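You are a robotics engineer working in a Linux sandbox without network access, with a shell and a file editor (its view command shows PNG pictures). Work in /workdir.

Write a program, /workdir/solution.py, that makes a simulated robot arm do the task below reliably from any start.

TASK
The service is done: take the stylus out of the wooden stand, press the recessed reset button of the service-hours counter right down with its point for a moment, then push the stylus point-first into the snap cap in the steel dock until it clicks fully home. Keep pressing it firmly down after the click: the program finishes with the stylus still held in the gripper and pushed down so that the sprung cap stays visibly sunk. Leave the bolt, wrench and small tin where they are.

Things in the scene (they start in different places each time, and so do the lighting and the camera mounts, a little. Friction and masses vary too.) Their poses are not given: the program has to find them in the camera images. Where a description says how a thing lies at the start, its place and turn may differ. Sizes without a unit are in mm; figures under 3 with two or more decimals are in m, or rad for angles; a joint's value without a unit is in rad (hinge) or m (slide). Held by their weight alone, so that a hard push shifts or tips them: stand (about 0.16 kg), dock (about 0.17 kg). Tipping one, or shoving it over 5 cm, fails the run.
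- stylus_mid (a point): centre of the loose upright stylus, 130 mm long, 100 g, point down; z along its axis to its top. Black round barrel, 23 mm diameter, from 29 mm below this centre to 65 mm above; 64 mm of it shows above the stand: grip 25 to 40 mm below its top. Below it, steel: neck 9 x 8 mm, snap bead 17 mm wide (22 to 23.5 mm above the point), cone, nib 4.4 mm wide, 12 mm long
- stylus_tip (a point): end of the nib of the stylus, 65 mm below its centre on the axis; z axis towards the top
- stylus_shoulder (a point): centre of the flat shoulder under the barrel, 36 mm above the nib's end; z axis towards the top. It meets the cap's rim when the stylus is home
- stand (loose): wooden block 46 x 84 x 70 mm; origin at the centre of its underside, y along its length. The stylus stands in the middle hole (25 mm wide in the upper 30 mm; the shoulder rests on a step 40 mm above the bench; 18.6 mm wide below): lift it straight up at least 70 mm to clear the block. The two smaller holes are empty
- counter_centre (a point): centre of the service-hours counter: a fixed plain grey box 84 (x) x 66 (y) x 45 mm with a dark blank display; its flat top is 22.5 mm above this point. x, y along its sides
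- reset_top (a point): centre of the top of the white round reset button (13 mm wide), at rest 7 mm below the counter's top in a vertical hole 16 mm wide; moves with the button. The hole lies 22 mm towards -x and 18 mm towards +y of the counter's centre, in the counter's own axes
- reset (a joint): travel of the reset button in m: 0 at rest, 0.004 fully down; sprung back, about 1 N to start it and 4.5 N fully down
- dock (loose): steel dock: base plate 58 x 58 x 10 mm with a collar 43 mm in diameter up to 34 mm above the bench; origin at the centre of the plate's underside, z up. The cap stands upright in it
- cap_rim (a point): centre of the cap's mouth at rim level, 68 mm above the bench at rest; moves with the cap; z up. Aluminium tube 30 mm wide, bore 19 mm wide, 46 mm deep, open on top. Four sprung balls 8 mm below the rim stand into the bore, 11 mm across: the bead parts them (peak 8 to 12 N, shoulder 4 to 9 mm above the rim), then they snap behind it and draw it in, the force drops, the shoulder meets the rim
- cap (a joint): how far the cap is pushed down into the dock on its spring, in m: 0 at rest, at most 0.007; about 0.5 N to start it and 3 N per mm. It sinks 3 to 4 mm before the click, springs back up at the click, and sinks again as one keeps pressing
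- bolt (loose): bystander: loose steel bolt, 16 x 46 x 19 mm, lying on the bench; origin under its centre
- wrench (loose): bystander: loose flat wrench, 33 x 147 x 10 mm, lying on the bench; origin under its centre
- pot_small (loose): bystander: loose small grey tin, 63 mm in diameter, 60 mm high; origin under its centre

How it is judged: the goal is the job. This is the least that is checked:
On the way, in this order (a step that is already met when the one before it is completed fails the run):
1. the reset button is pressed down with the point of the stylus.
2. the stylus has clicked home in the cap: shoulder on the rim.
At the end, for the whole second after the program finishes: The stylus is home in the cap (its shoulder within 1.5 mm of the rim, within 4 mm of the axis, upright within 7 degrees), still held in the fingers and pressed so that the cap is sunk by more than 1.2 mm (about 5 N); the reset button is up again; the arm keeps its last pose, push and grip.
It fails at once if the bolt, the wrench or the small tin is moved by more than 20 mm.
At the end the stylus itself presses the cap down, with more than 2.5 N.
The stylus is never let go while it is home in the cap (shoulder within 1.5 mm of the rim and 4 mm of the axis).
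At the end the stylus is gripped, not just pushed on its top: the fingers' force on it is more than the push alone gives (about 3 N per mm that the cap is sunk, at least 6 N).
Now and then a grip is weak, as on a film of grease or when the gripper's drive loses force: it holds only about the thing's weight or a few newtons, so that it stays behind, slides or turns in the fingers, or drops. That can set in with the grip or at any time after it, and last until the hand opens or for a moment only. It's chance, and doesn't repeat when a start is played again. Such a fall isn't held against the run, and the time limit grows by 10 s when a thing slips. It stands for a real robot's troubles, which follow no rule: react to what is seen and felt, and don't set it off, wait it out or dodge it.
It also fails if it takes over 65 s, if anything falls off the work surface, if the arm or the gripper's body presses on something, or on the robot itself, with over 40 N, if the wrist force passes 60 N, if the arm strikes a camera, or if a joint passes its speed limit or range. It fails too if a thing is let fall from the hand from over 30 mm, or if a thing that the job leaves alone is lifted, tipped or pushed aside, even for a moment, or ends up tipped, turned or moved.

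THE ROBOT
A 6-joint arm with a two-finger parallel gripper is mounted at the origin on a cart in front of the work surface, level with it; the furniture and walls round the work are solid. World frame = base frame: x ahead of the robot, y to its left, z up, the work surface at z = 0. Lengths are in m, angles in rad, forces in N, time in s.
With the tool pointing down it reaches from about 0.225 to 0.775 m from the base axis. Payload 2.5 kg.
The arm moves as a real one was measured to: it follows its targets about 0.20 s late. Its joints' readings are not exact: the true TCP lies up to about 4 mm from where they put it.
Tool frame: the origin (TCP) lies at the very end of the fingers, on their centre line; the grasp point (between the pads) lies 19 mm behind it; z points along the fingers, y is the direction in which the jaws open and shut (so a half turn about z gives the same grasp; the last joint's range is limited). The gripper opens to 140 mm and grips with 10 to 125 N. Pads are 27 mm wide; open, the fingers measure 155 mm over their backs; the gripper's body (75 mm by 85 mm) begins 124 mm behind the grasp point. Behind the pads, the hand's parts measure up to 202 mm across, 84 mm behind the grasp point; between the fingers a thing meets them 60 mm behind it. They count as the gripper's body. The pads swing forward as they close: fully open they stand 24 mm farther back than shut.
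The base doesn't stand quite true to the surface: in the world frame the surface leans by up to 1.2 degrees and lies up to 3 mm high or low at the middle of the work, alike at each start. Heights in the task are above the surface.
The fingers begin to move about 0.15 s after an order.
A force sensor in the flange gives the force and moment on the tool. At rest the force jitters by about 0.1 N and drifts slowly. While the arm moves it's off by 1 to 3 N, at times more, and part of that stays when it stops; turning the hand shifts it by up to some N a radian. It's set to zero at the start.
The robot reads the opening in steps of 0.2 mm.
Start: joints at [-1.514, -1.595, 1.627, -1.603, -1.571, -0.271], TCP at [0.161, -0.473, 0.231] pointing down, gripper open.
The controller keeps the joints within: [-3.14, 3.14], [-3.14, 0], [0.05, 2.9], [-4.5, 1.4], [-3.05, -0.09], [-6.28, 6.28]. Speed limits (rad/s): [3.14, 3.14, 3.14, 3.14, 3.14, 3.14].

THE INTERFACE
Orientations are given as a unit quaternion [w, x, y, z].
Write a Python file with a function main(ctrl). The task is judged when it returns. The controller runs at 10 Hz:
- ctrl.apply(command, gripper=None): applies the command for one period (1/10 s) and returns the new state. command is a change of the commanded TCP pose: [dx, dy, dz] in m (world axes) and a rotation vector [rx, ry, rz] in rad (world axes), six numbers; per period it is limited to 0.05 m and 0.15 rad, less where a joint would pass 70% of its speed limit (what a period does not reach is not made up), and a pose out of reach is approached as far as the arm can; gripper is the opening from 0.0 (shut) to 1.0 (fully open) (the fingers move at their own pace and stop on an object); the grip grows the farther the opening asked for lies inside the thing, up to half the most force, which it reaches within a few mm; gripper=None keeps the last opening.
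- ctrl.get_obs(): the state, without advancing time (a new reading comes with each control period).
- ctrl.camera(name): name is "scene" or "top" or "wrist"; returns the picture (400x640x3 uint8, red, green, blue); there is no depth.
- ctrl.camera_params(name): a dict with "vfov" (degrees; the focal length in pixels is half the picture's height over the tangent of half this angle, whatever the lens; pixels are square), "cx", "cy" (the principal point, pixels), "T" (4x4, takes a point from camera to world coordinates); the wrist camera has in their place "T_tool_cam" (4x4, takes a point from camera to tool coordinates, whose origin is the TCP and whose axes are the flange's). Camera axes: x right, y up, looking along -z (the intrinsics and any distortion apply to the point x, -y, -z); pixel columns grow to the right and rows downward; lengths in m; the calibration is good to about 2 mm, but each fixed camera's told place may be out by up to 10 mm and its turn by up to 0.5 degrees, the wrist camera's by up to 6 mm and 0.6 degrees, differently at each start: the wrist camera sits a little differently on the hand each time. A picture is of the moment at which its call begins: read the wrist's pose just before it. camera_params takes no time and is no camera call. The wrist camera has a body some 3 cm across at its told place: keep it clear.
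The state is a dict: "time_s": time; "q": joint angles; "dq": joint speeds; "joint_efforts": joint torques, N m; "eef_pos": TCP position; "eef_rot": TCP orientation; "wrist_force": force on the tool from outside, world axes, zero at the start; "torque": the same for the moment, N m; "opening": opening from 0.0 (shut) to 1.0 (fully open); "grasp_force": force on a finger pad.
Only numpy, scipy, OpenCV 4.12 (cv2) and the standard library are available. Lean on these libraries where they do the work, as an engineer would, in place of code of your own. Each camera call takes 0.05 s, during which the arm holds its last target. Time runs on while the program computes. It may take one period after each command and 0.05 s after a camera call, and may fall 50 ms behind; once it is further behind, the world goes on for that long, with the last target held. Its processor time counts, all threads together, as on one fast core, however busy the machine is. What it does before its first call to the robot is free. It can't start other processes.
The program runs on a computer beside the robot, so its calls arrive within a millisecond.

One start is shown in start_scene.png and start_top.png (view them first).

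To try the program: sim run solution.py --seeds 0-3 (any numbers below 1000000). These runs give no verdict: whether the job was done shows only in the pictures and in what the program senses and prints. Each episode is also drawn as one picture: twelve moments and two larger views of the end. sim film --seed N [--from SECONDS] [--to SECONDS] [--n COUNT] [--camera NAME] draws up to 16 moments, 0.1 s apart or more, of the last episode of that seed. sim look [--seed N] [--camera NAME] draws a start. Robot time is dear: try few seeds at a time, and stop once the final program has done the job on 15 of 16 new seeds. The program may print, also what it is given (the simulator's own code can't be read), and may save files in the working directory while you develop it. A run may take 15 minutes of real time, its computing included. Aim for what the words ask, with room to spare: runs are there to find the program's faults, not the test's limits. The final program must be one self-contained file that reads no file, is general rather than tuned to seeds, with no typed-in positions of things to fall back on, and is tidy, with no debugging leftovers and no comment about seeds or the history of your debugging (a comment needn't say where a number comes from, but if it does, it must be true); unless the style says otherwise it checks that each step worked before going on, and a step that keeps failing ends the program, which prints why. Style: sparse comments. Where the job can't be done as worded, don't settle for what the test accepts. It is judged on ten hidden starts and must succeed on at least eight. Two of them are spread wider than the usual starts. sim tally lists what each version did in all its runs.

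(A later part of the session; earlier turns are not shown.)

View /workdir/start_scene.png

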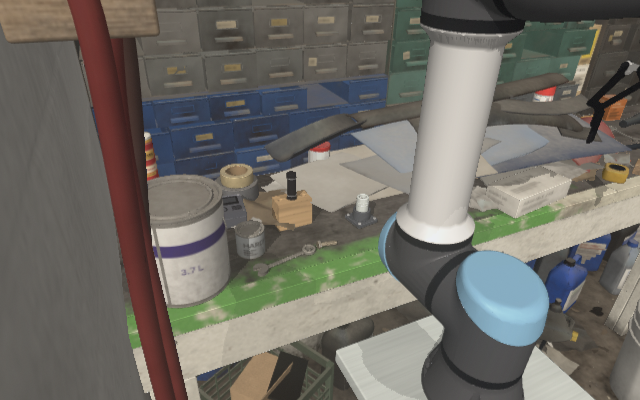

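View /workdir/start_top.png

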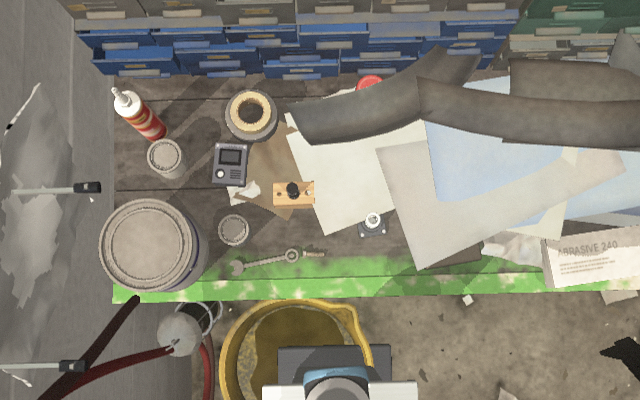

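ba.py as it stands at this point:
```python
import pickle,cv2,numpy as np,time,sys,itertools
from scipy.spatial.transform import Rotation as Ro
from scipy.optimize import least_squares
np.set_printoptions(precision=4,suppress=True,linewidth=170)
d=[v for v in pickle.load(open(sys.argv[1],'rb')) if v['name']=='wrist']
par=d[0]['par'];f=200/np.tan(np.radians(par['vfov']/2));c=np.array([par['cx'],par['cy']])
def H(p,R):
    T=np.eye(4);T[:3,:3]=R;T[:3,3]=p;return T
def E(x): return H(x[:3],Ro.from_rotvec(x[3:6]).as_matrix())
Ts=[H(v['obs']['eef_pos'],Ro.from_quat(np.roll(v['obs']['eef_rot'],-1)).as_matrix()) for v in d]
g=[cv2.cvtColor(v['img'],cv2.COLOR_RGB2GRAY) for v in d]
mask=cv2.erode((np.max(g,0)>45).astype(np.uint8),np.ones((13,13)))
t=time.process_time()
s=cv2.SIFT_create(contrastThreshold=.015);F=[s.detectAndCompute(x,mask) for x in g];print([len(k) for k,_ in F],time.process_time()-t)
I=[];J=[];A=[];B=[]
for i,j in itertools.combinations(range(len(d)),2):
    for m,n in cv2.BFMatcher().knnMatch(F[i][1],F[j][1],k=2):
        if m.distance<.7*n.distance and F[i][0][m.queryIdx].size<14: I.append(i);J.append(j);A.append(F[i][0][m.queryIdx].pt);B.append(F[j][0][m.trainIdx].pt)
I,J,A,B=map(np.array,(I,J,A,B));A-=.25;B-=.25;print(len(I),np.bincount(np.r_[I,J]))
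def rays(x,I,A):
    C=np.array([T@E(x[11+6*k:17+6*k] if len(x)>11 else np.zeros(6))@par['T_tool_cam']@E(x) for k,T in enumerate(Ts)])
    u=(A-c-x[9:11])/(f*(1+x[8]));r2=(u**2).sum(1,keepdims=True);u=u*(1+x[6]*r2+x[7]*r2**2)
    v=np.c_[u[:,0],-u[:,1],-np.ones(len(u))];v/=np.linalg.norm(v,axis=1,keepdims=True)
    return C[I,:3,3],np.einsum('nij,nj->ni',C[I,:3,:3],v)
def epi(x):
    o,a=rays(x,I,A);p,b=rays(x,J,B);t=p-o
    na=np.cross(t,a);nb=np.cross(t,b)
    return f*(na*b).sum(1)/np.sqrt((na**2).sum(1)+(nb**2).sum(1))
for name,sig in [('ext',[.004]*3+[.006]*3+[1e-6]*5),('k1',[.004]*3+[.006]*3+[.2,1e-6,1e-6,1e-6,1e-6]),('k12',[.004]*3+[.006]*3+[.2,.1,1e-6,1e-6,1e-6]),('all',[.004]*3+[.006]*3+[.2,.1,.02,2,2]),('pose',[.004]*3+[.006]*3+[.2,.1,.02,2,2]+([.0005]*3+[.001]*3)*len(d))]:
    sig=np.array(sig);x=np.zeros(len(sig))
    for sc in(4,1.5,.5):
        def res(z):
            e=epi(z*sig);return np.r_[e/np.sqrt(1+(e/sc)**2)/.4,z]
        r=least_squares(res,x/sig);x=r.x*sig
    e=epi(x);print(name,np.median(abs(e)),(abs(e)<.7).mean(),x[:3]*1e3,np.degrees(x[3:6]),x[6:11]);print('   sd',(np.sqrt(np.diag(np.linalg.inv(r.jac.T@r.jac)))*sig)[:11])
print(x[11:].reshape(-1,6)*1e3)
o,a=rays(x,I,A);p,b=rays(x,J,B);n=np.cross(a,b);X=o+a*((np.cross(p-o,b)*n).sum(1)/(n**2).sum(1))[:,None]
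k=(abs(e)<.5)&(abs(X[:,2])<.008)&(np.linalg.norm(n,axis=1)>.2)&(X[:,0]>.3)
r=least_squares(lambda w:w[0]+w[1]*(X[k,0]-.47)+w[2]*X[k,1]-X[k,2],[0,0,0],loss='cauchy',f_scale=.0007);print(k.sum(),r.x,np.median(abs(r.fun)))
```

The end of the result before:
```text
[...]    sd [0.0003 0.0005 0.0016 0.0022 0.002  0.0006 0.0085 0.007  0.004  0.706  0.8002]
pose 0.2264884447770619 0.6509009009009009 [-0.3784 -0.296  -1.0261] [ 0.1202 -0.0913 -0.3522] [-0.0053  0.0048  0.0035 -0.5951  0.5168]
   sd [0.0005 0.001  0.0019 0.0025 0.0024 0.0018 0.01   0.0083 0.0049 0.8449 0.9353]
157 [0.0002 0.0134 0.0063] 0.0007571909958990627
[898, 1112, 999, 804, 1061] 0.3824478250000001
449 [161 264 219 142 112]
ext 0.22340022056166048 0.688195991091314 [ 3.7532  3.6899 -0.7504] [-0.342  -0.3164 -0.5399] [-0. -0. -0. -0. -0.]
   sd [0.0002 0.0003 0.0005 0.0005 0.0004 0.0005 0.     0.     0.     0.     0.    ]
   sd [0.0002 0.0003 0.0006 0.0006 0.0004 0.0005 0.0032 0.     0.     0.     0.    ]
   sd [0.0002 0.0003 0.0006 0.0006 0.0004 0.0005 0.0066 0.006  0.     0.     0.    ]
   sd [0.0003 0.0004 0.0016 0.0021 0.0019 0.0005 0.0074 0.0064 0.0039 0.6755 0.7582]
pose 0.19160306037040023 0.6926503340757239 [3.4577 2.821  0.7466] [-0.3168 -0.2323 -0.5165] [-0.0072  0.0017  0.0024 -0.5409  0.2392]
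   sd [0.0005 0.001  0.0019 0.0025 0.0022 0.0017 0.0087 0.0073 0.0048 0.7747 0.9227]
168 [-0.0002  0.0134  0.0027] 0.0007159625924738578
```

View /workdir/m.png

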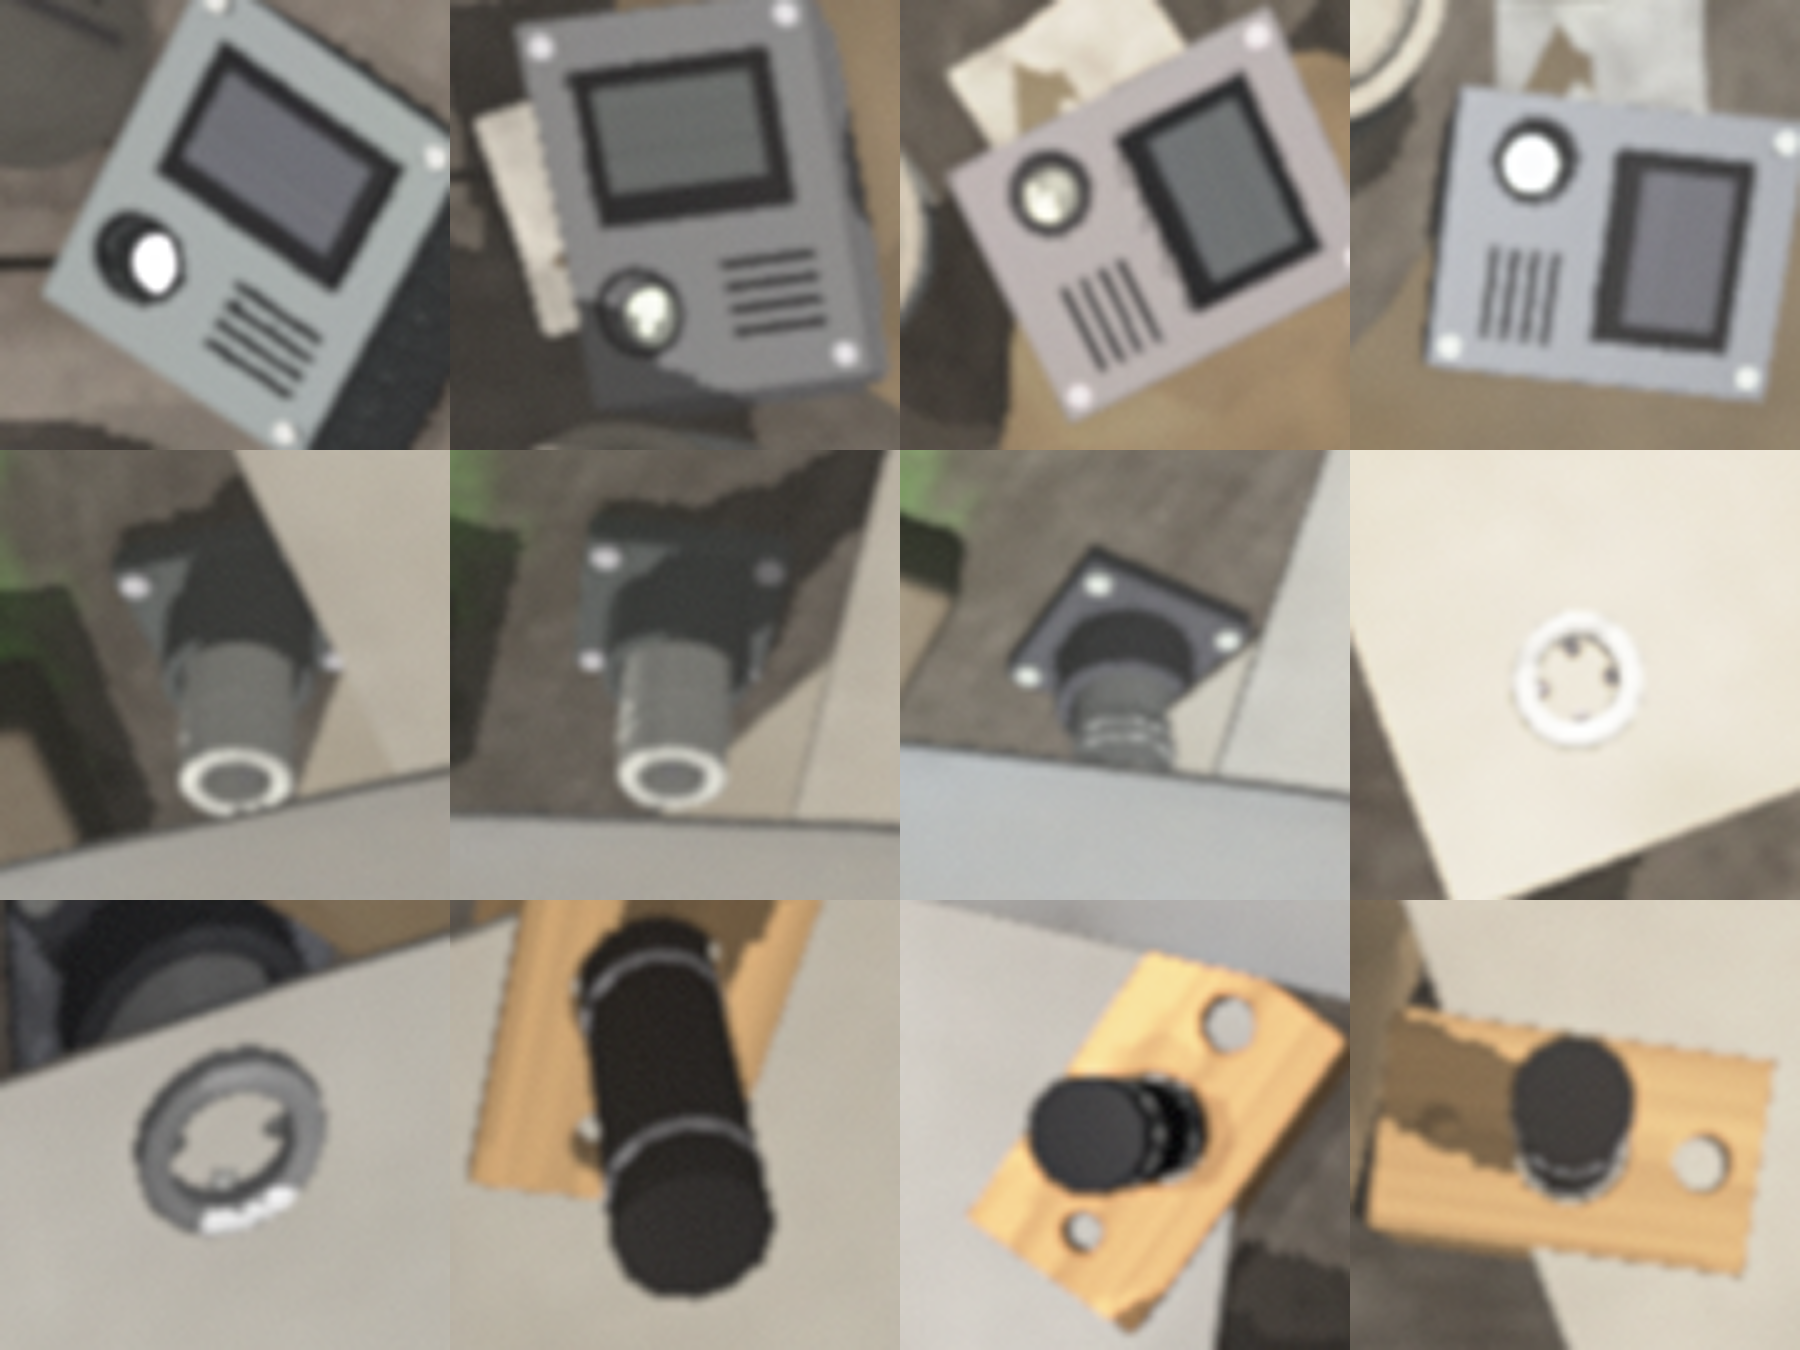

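```bash
cd /workdir; cat > vis.py <<'E'
import itertools

import cv2
import numpy as np
from scipy.ndimage import maximum_filter
from scipy.optimize import least_squares, minimize
from scipy.spatial.transform import Rotation

cv2.setNumThreads(1)

UP = np.array([0.0, 0.0, 1.0])
SEARCH_X, SEARCH_Y = (0.29, 0.67), (-0.32, 0.36)

STYLUS_LENGTH = 0.130
BARREL_RADIUS = 0.0115
SHOULDER = 0.036
STOWED_TOP = 0.134
COUNTER_TOP = 0.045
RIM_HEIGHT = 0.068


class Failure(Exception):
    pass


# ---------------------------------------------------------------- cameras

def pose(position, rotation):
    matrix = np.eye(4)
    matrix[:3, :3], matrix[:3, 3] = rotation.as_matrix(), position
    return matrix


def small_pose(x):
    return pose(x[:3], Rotation.from_rotvec(x[3:]))


class View:
    """A picture, the pose of its camera and its contrast-normalised gradient."""

    def __init__(self, image, params, camera_pose):
        focal = image.shape[0] / 2 / np.tan(np.radians(params["vfov"]) / 2)
        self.K = np.array([[focal, 0, -params["cx"]], [0, -focal, -params["cy"]], [0, 0, -1]])
        self.pose = camera_pose
        self.image = image
        self.grey = cv2.cvtColor(image, cv2.COLOR_RGB2GRAY)
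        level = cv2.GaussianBlur(np.sqrt(self.grey.astype(np.float32)), (0, 0), 0.7)
        gradient = np.dstack(np.gradient(level)[::-1])
        strongest = cv2.dilate(np.linalg.norm(gradient, axis=2), np.ones((5, 5)))
        self.gradient = gradient / (strongest[..., None] + 0.06)

    def projection(self):
        return self.K @ np.linalg.inv(self.pose)[:3]

    def project(self, points):
        matrix = self.projection()
        h = points @ matrix[:, :3].T + matrix[:, 3]
        return h[..., :2] / h[..., 2:]

    def rays(self, pixels):
        rays = np.c_[pixels, np.ones(len(pixels))] @ np.linalg.inv(self.K).T
        return rays / np.linalg.norm(rays, axis=1, keepdims=True)

    def bench_features(self):
        """SIFT features of the picture as laid flat on the bench: camera rays and descriptors."""
        scale, x0, y0 = 0.0012, SEARCH_X[0] - 0.03, SEARCH_Y[0] - 0.04
        warp = self.projection() @ np.array([[scale, 0, x0], [0, scale, y0], [0, 0, 0], [0, 0, 1]])
        flat = cv2.warpPerspective(self.grey, warp, (440, 660), flags=cv2.INTER_CUBIC | cv2.WARP_INVERSE_MAP)
        mask = cv2.erode((flat > 25).astype(np.uint8), np.ones((11, 11)))
        sift = cv2.SIFT_create(contrastThreshold=0.008, enable_precise_upscale=True)
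        points, descriptors = sift.detectAndCompute(flat, mask)
        pixels = cv2.perspectiveTransform(cv2.KeyPoint_convert(points)[None], warp)[0]
        return self.rays(pixels), descriptors


def calibrate(views):
    """Correct the wrist views' poses from shared features; return the mount's error and the bench plane."""
    features = [view.bench_features() for view in views]
    matcher = cv2.BFMatcher(crossCheck=True)
    pairs = [(i, j, features[i][0][m.queryIdx], features[j][0][m.trainIdx])
             for i, j in itertools.combinations(range(len(views)), 2)
             for m in matcher.match(features[i][1], features[j][1]) if m.distance < 220]
    pairs = [np.array(column) for column in zip(*pairs)]
    sigma = np.r_[[0.003] * 3, [0.005] * 3, ([0.0003] * 3 + [0.0007] * 3) * len(views)]

    def poses(z):
        x = (z * sigma).reshape(-1, 6)
        return np.array([view.pose @ small_pose(x[0] + own) for view, own in zip(views, x[1:])])

    def intersect(z):
        i, j, a, b = pairs
        cameras = poses(z)
        a = np.einsum("nij,nj->ni", cameras[i, :3, :3], a)
        b = np.einsum("nij,nj->ni", cameras[j, :3, :3], b)
        base, normal = cameras[j, :3, 3] - cameras[i, :3, 3], np.cross(a, b)
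        sine = np.linalg.norm(normal, axis=1) + 1e-9
        depth = (np.cross(base, b) * normal).sum(1) / sine ** 2
        return (base * normal).sum(1) / sine, cameras[i, :3, 3] + a * depth[:, None]

    def residuals(z, tolerance):
        gap = intersect(z)[0]
        return np.r_[gap / np.hypot(gap, tolerance), z]

    z = np.zeros(len(sigma))
    gap, points = intersect(z)
    plausible = (abs(gap) < 0.025) & (points[:, 2] > -0.04) & (points[:, 2] < 0.15)
    pairs = [column[plausible] for column in pairs]
    for tolerance in (0.005, 0.002, 0.0007):
        z = least_squares(residuals, z, args=(tolerance,), max_nfev=8).x
    gap, points = intersect(z)
    points = points[(abs(gap) < 0.001) & (abs(points[:, 2]) < 0.012)]
    print('cal', len(gap), (abs(gap)<.001).sum(), len(points), np.median(abs(gap))*1e3, (z*sigma)[:6]*1e3) #DBG
    if len(points) < 30:
        raise Failure("too few bench features to calibrate the wrist camera")
    for view, corrected in zip(views, poses(z)):
        view.pose = corrected
    plane = np.zeros(3)
    for tolerance in (0.003, 0.0007):
        plane = least_squares(lambda w: points[:, :2] @ w[:2] + w[2] - points[:, 2], plane,
                              loss="cauchy", f_scale=tolerance).x
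    return small_pose((z * sigma)[:6]), plane


# ---------------------------------------------------------------- edge models
# A row is a point, its tangent and a polarity: 1 dark inside, -1 bright inside, 0 either.

def arc(radius, z, count, polarity=0, span=(0, 360), centre=(0, 0)):
    angles = np.radians(span[0] + (np.arange(count) + 0.5) / count * (span[1] - span[0]))
    return [(centre[0] + radius * c, centre[1] + radius * s, z, -s, c, 0, polarity)
            for c, s in zip(np.cos(angles), np.sin(angles))]


def sides(radius, low, high, count, polarity=0):
    """Outline of an upright cylinder for a camera that lies towards +x."""
    return [(0, side * radius, z, 0, 0, side, polarity)
            for side in (1, -1) for z in np.linspace(low, high, count)]


def rectangle(half_x, half_y, z, count, centre=(0, 0)):
    steps = list(itertools.product((1, -1), np.linspace(-0.85, 0.85, count)))
    return ([(centre[0] + side * half_x, centre[1] + t * half_y, z, 0, 1, 0, 0) for side, t in steps]
            + [(centre[0] + t * half_x, centre[1] + side * half_y, z, 1, 0, 0, 0) for side, t in steps])


def edge_support(view, edges, places, turns):
    """Summed agreement of the picture with the edges, for each place and turn about the vertical."""
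    matrix = view.projection().astype(np.float32)
    turn = np.c_[np.cos(turns), np.sin(turns), np.ones(len(turns))].astype(np.float32)

    def image_of(vectors):
        parts = np.array([vectors * [1, 1, 0], np.cross(UP, vectors), vectors * UP], np.float32)
        return turn @ (parts @ matrix[:, :3].T).transpose(2, 0, 1)

    origin = places.astype(np.float32) @ matrix[:, :3].T + matrix[:, 3]
    h, dh = image_of(edges[:, :3]) + origin.T[..., None], image_of(edges[:, 3:6])
    pixels = h[:2] / np.maximum(h[2], 0.01)
    tx, ty = dh[:2] - pixels * dh[2]
    gx, gy = cv2.remap(view.gradient, *pixels, cv2.INTER_LINEAR).transpose(2, 0, 1)
    length = np.sqrt(tx * tx + ty * ty) + 1e-6
    across, along = (gy * tx - gx * ty) / length, (gx * tx + gy * ty) / length
    polarity = edges[:, 6].astype(np.float32)
    return (across * polarity + abs(across) * (polarity == 0) - abs(along)).sum(1)


class Shape:
    """Edges of a thing about a point `height` above the bench; the round ones face the camera."""

    def __init__(self, name, height, round_edges, turned_edges):
        self.name, self.height = name, height
        self.round, self.turned = np.array(round_edges), np.array(turned_edges)

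    def view_scores(self, views, places, turns=None):
        scores = []
        for view in views:
            towards = view.pose[:3, 3] - places
            total = edge_support(view, self.round, places, np.arctan2(towards[:, 1], towards[:, 0]))
            if turns is not None:
                total += 0.5 * edge_support(view, self.turned, places, turns)
            scores.append(total / len(self.round))
        return np.maximum(scores, 0)

    def score(self, views, places, turns=None):
        return (self.view_scores(views, places, turns) ** 2).sum(0)

    def refine(self, views, place):
        """Best score and place close to a first guess whose height is already good."""
        turns = np.radians(np.arange(0, 360, 3))
        grid = np.array(list(itertools.product(range(-3, 4), range(-3, 4), range(-1, 2))))
        level, turn = place[2], None
        for step in (0.0012, 0.0006, 0.0003, 0.0002):
            places = place + step * grid
            scores = self.score(views, places, turn) * (1 - 0.02 * ((places[:, 2] - level) / 0.002) ** 2)
            place = places[scores.argmax()]
            best = self.score(views, np.tile(place, (len(turns), 1)), turns).argmax()
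            turn = np.full(len(grid), turns[best])
        return scores.max(), place

    def find(self, views, plane):
        grid = np.mgrid[slice(*SEARCH_X, 0.0025), slice(*SEARCH_Y, 0.0025)]
        xy = grid.reshape(2, -1).T
        places = np.c_[xy, xy @ plane[:2] + plane[2] + self.height]
        scores = np.concatenate([self.score(views, part) for part in np.array_split(places, 40)])
        peaks = np.flatnonzero(scores == maximum_filter(scores.reshape(grid.shape[1:]), 5).ravel())
        peaks = peaks[np.argsort(-scores[peaks])[:6]]
        found = [self.refine(views, places[k]) for k in peaks]
        score, place = max(found, key=lambda result: result[0])
        print(self.name, place, scores[peaks].round(2), np.round([f[0] for f in found],2), self.view_scores(views, place[None]).ravel().round(2), 'dz', (place[2]-place[:2]@plane[:2]-plane[2]-self.height).round(4)) #DBG
        if score < 0.2:
            raise Failure(f"cannot find the {self.name}")
        return place


STYLUS = Shape("stylus", STOWED_TOP,
               arc(BARREL_RADIUS, 0, 14, 1, (85, 275)) + sides(BARREL_RADIUS, -0.035, -0.004, 5, 1),
               rectangle(0.023, 0.042, -0.064, 3))
BUTTON = Shape("reset button", COUNTER_TOP,
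               arc(0.0105, 0, 20, 1) + arc(0.0065, -0.007, 10, -1),
               rectangle(0.042, 0.033, 0, 8, centre=(0.022, -0.018)))
CAP = Shape("cap", RIM_HEIGHT,
            arc(0.015, 0, 20) + arc(0.0095, 0, 14) + sides(0.015, -0.030, -0.006, 3)
            + arc(0.015, -0.034, 5, span=(-80, 80)) + arc(0.0215, -0.034, 8, span=(-110, 110))
            + arc(0.0215, -0.058, 6, span=(-80, 80)),
            rectangle(0.029, 0.029, -0.058, 6)
            + [edge for corner in itertools.product((-0.022, 0.022), repeat=2)
               for edge in arc(0.0033, -0.057, 6, -1, centre=corner)])
E
cat > tv.py <<'E'
from vis import *
import pickle,sys,time
np.set_printoptions(precision=4,suppress=True,linewidth=190)
rows=[]
for f in sys.argv[1:]:
    print(f);d=[v for v in pickle.load(open(f,'rb')) if v['name']=='wrist'][:5]
    t=time.process_time()
    V=[View(v['img'],v['par'],pose(v['obs']['eef_pos'],Rotation.from_quat(np.roll(v['obs']['eef_rot'],-1)))@v['par']['T_tool_cam']) for v in d]
    m,pl=calibrate(V);print(pl,time.process_time()-t)
    row=[]
    for S in(STYLUS,BUTTON,CAP):
        p=S.find(V,pl)
        tu=np.radians(np.arange(0,360,1));tu=tu[S.score(V,np.tile(p,(360,1)),tu).argmax()]
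        sc=S.view_scores(V,p[None]).ravel()
        for k in np.argsort(-sc)[:2]:
            v=V[k];c=v.project(p-[0,0,.015]);tw=v.pose[:3,3]-p;z=3.5
            im=cv2.warpAffine(v.image[:,:,::-1],np.array([[z,0,150-z*c[0]],[0,z,150-z*c[1]]]),(300,300),flags=cv2.INTER_CUBIC)
            for e,a,col in((S.round,np.arctan2(tw[1],tw[0]),(0,0,255)),(S.turned,tu,(0,255,0))):
                for u in v.project(p+Rotation.from_euler('z',a).apply(e[:,:3])): cv2.circle(im,tuple(np.round((u-c)*z+150).astype(int)),1,col,-1)
            row.append(im)
    print('t',time.process_time()-t);rows.append(np.hstack(row))
cv2.imwrite('m.png',np.vstack(rows))
E
OMP_NUM_THREADS=1 python3 tv.py D/a*.pkl
```

View /workdir/m.png

```text
D/a20.pkl
cal 644 529 461 0.2688693563236904 [ 0.039   0.4795 -2.7376  2.1743 -2.632  -5.8322]
[ 0.0142  0.0042 -0.0065] 0.734586057
stylus [0.5166 0.0316 0.1333] [1.07 0.16 0.12 0.09 0.07 0.07] [2.51 0.18 0.18 0.13 0.12 0.09] [0.   0.75 0.75 0.68 0.67] dz -0.0017
reset button [0.5255 0.1816 0.0462] [0.47 0.18 0.15 0.03 0.03 0.03] [1.75 0.34 0.24 0.09 0.08 0.05] [0.04 0.51 0.71 0.   0.  ] dz -0.0005
cap [ 0.4731 -0.1511  0.0667] [0.46 0.13 0.08 0.08 0.07 0.06] [0.54 0.15 0.09 0.08 0.07 0.05] [0.04 0.13 0.   0.44 0.5 ] dz -0.0009
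t 1.4016791309999999
D/a25.pkl
cal 686 573 527 0.25186568736662346 [ 3.236   2.7802 -0.1762 -5.1715 -6.2717 -8.5286]
[ 0.014   0.0046 -0.0061] 0.7321206480000002
stylus [ 0.4862 -0.1646  0.1328] [1.26 0.15 0.14 0.1  0.1  0.09] [2.04 0.2  0.17 0.15 0.12 0.13] [0.69 0.67 0.   0.69 0.63] dz -0.0011
reset button [0.5384 0.1806 0.0471] [0.65 0.11 0.09 0.08 0.07 0.07] [2.47 0.18 0.15 0.14 0.19 0.12] [0.09 0.66 0.77 0.   0.  ] dz -0.0001
cap [ 0.5034 -0.0041  0.0694] [0.21 0.11 0.1  0.09 0.09 0.09] [0.37 0.1  0.08 0.1  0.09 0.09] [0.33 0.27 0.24 0.22 0.25] dz 0.0005
t 1.382913998
D/a38.pkl
cal 737 627 498 0.2398896493020481 [-1.0827  3.7191 -1.1839 -0.6663 -1.4177  2.5662]
[ 0.0172  0.002  -0.0087] 0.7732246819999999
stylus [0.5125 0.0184 0.1324] [1.46 0.12 0.08 0.07 0.07 0.07] [3.13 0.19 0.17 0.11 0.11 0.1 ] [0.65 0.7  0.65 0.61 0.75] dz -0.0017
reset button [0.5388 0.1775 0.0459] [0.76 0.05 0.04 0.04 0.04 0.03] [3.15 0.1  0.25 0.09 0.15 0.08] [0.   0.48 0.62 0.67 0.54] dz 0.0
cap [0.4694 0.2098 0.0683] [0.1  0.1  0.09 0.08 0.08 0.08] [0.11 0.11 0.13 0.09 0.09 0.07] [0.   0.   0.22 0.22 0.  ] dz 0.0005
Traceback (most recent call last):
  File "/workdir/tv.py", line 12, in <module>
    p=S.find(V,pl)
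  File "/workdir/vis.py", line 209, in find
    raise Failure(f"cannot find the {self.name}")
vis.Failure: cannot find the cap
```

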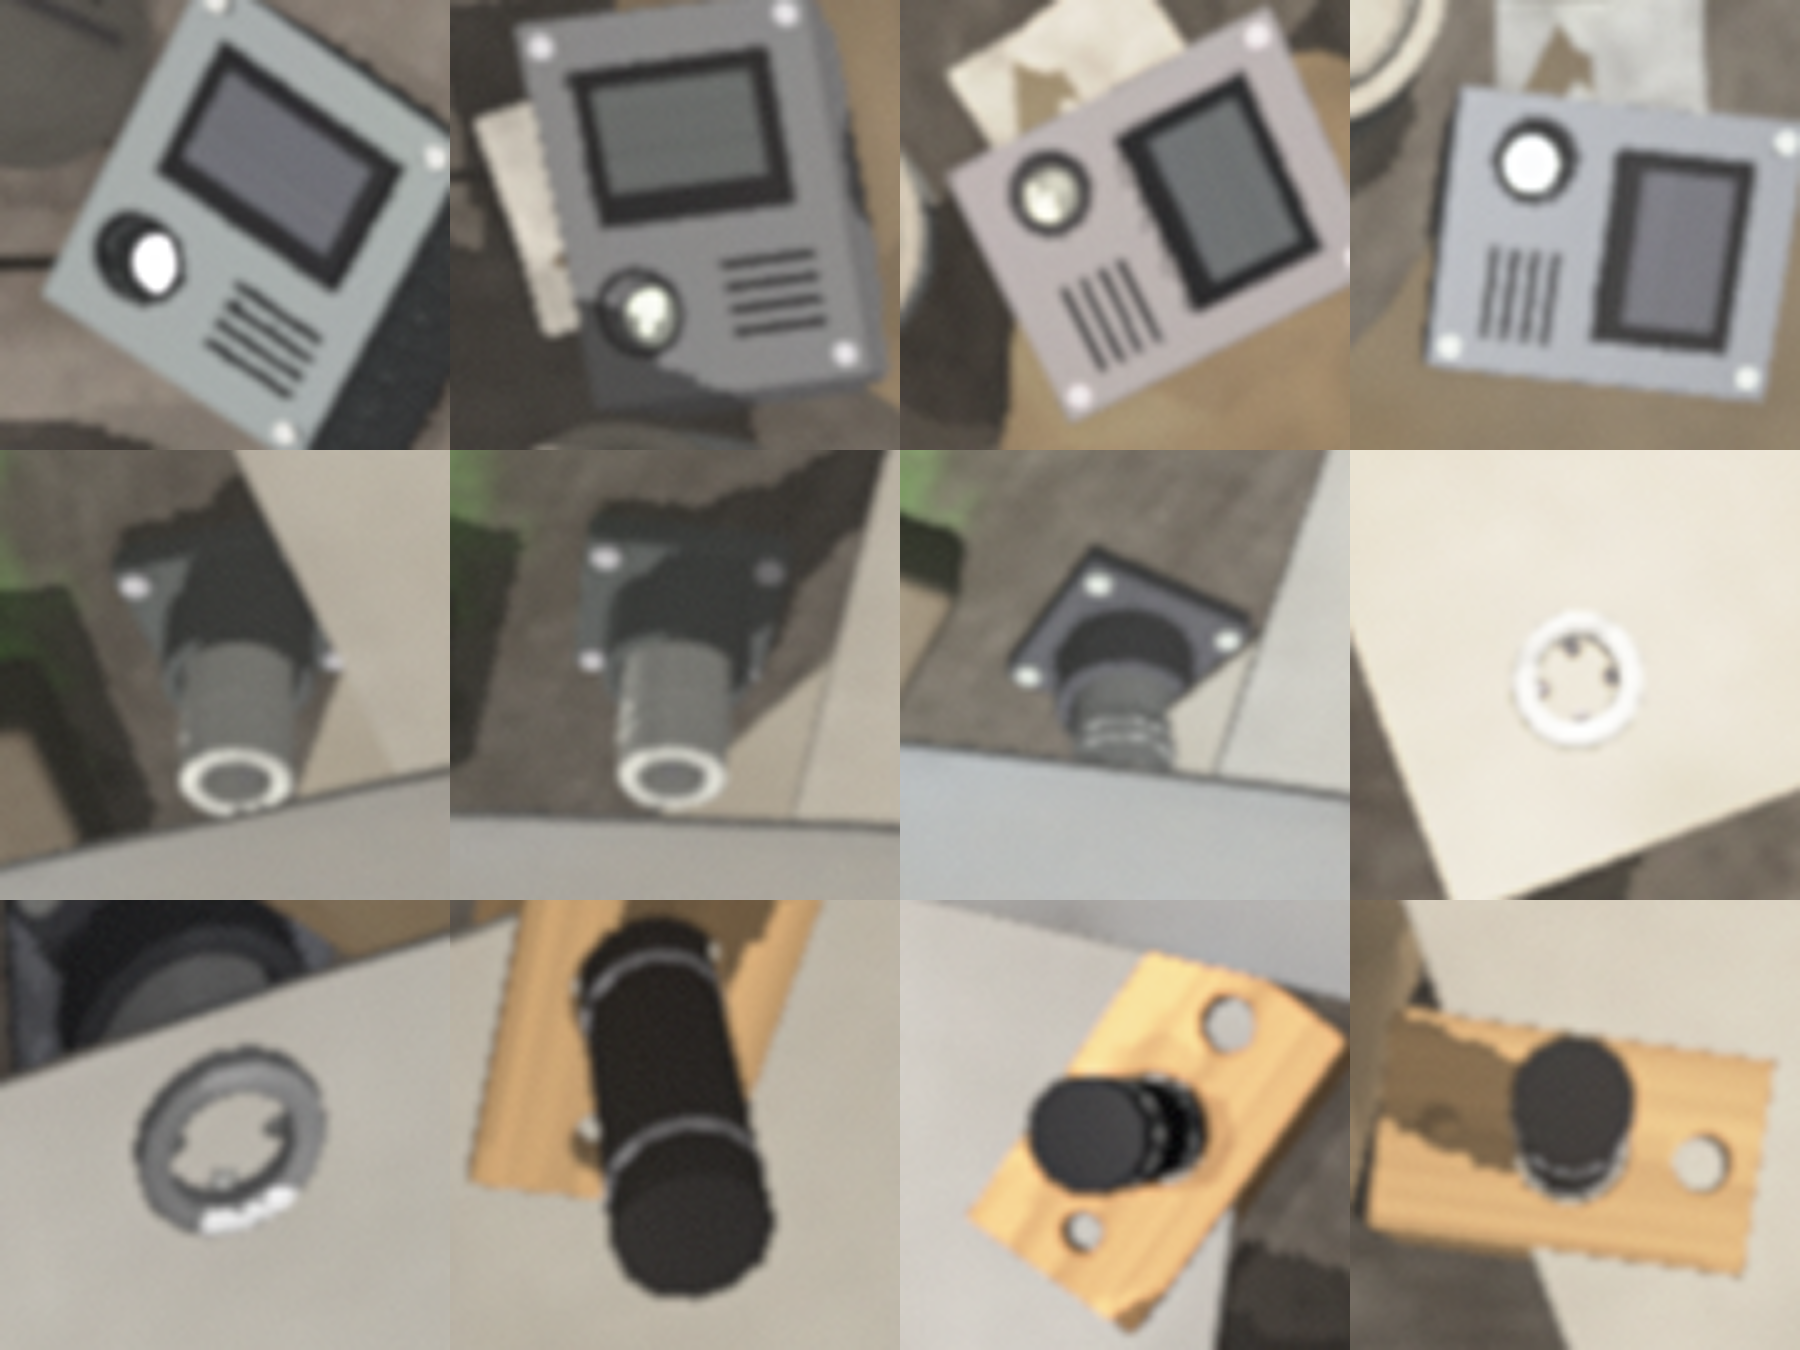

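```bash
cd /workdir; python3 - <<'E'
s=open('vis.py').read()
a=s.index('class Shape:');b=s.index('    def score(self')
s=s[:a]+'''class Shape:
    """Edges of a thing about a point `height` above the bench.

    Its head and its base are scored apart, as either may be hidden. Round edges always face the
    camera; the turned ones belong to the base and depend on how the thing is turned.
    """

    def __init__(self, name, height, head, base, turned):
        self.name, self.height = name, height
        self.head, self.base, self.turned = np.array(head), np.array(base), np.array(turned)

    def view_scores(self, views, places, turns=None):
        scores = []
        for view in views:
            towards = view.pose[:3, 3] - places
            facing = np.arctan2(towards[:, 1], towards[:, 0])
            scores.append(edge_support(view, self.head, places, facing))
            scores.append(0.7 * edge_support(view, self.base, places, facing))
            if turns is not None:
                scores[-1] += edge_support(view, self.turned, places, turns)
        return np.maximum(scores, 0)

'''+s[b:]
s=s.replace("- abs(along)).sum(1)","- abs(along)).mean(1)").replace("Summed agree","Mean agree").replace("[:6]]","[:12]]")
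s=s.replace("(85, 275)) + sides","(85, 275)),\n               sides").replace("20, 1) + arc","20, 1),\n               arc").replace("arc(0.0095, 0, 14) + sides(0.015, -0.030, -0.006, 3)\n            + arc(0.015, -0.034, 5, span=(-80, 80)) + arc(0.0215, -0.034, 8, span=(-110, 110))\n            + arc(0.0215, -0.058, 6, span=(-80, 80)),",
"arc(0.0095, 0, 14),\n            sides(0.015, -0.030, -0.010, 3) + arc(0.015, -0.034, 6, -1, (-80, 80))\n            + arc(0.0215, -0.034, 8, 0, (-110, 110)) + sides(0.0215, -0.052, -0.040, 2)\n            + arc(0.0215, -0.058, 6, 1, (-80, 80)),")
open('vis.py','w').write(s)
E
sed -i 's/(S.round,/(np.r_[S.head,S.base],/; s/p\[None\]).ravel()$/p[None]).reshape(-1,2).sum(1)/' tv.py; rm m.png; OMP_NUM_THREADS=1 python3 tv.py D/a*.pkl
```

View /workdir/m.png

```text
D/a20.pkl
cal 644 529 461 0.2688693563236904 [ 0.039   0.4795 -2.7376  2.1743 -2.632  -5.8322]
[ 0.0142  0.0042 -0.0065] 0.8100671170000001
stylus [0.5168 0.0313 0.1332] [1.65 0.31 0.25 0.24 0.22 0.2  0.2  0.2  0.2  0.19 0.18 0.17] [4.88 0.45 0.35 0.32 0.34 0.36 0.24 0.36 0.2  0.4  0.3  0.38] [0.   0.16 0.74 0.52 0.73 0.5  0.75 0.4  0.76 0.4 ] dz -0.0018
reset button [0.5255 0.1816 0.0468] [0.76 0.32 0.31 0.17 0.16 0.13 0.1  0.09 0.09 0.09 0.09 0.09] [3.12 0.4  0.49 0.19 0.2  0.18 0.34 0.17 0.22 0.15 0.14 0.24] [0.   0.23 0.43 0.43 0.68 0.53 0.   0.   0.   0.  ] dz 0.0001
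cap [ 0.4728 -0.1504  0.067 ] [0.87 0.2  0.13 0.13 0.12 0.11 0.1  0.1  0.1  0.09 0.09 0.08] [1.02 0.24 0.15 0.16 0.19 0.14 0.1  0.11 0.11 0.12 0.09 0.1 ] [0.   0.   0.09 0.11 0.   0.   0.63 0.16 0.64 0.22] dz -0.0006
t 2.082800777
D/a25.pkl
cal 686 573 527 0.25186568736662346 [ 3.236   2.7802 -0.1762 -5.1715 -6.2717 -8.5286]
[ 0.014   0.0046 -0.0061] 0.8207449120000003
stylus [ 0.4864 -0.1644  0.1331] [1.92 0.32 0.24 0.23 0.23 0.21 0.2  0.18 0.18 0.18 0.17 0.16] [3.55 0.38 0.37 0.26 0.27 0.32 0.33 0.21 0.2  0.26 0.22 0.32] [0.69 0.46 0.75 0.39 0.   0.   0.75 0.42 0.67 0.4 ] dz -0.0008
reset button [0.5386 0.1806 0.0471] [1.01 0.22 0.21 0.21 0.21 0.18 0.16 0.15 0.15 0.14 0.14 0.14] [4.16 0.26 0.27 0.34 0.27 0.25 0.3  0.23 0.18 0.15 0.18 0.16] [0.03 0.14 0.68 0.43 0.76 0.53 0.   0.   0.   0.  ] dz -0.0001
cap [ 0.5034 -0.0041  0.0696] [0.51 0.17 0.17 0.16 0.13 0.12 0.11 0.11 0.11 0.11 0.1  0.1 ] [0.92 0.18 0.2  0.17 0.16 0.13 0.16 0.14 0.12 0.09 0.12 0.1 ] [0.52 0.   0.39 0.02 0.4  0.   0.39 0.   0.37 0.06] dz 0.0007
t 2.09522135
D/a38.pkl
cal 737 627 498 0.2398896493020481 [-1.0827  3.7191 -1.1839 -0.6663 -1.4177  2.5662]
[ 0.0172  0.002  -0.0087] 0.8428717359999993
stylus [0.5126 0.0187 0.1332] [2.13 0.21 0.2  0.19 0.18 0.17 0.15 0.15 0.14 0.14 0.14 0.13] [7.18 0.25 0.39 0.85 0.27 0.29 0.21 0.17 0.24 0.2  0.23 0.26] [0.46 0.49 0.55 0.52 0.61 0.45 0.63 0.37 0.78 0.48] dz -0.0009
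reset button [0.539  0.1777 0.0463] [1.19 0.21 0.18 0.15 0.14 0.13 0.13 0.13 0.13 0.12 0.11 0.11] [5.44 0.31 0.25 0.18 0.24 0.14 0.31 0.28 0.19 0.17 0.31 0.2 ] [0.   0.   0.42 0.41 0.47 0.52 0.53 0.57 0.57 0.28] dz 0.0004
cap [0.5159 0.017  0.0705] [0.2  0.13 0.13 0.13 0.12 0.11 0.11 0.11 0.1  0.1  0.1  0.09] [0.24 0.15 0.17 0.13 0.16 0.17 0.13 0.12 0.11 0.11 0.11 0.12] [0.18 0.   0.2  0.01 0.24 0.   0.25 0.   0.23 0.  ] dz 0.0023
t 2.090329444
D/a7.pkl
cal 302 211 145 0.3215136400594369 [ 2.6742  0.9005 -2.3545  1.6273  2.9612 -8.4699]
[ 0.0187  0.0018 -0.0084] 0.7730568260000004
stylus [ 0.5056 -0.0774  0.1326] [1.47 0.23 0.23 0.21 0.21 0.21 0.2  0.19 0.18 0.18 0.18 0.17] [4.35 0.33 0.26 0.39 0.29 0.29 0.37 0.23 0.21 0.39 0.38 0.41] [0.69 0.52 0.59 0.45 0.   0.   0.7  0.37 0.71 0.36] dz -0.0023
reset button [0.5559 0.2915 0.0468] [0.61 0.37 0.31 0.26 0.21 0.18 0.16 0.13 0.13 0.12 0.11 0.11] [3.19 0.47 0.37 0.39 0.49 0.25 0.31 0.38 0.18 0.18 0.2  0.11] [0.25 0.02 0.54 0.26 0.45 0.53 0.   0.   0.   0.  ] dz -0.0007
cap [0.5584 0.0411 0.0686] [0.89 0.2  0.17 0.15 0.12 0.11 0.11 0.11 0.1  0.1  0.1  0.1 ] [1.73 0.24 0.18 0.17 0.15 0.13 0.13 0.13 0.13 0.12 0.11 0.11] [0.63 0.   0.58 0.1  0.46 0.14 0.44 0.19 0.6  0.14] dz -0.0015
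t 2.043872865
```

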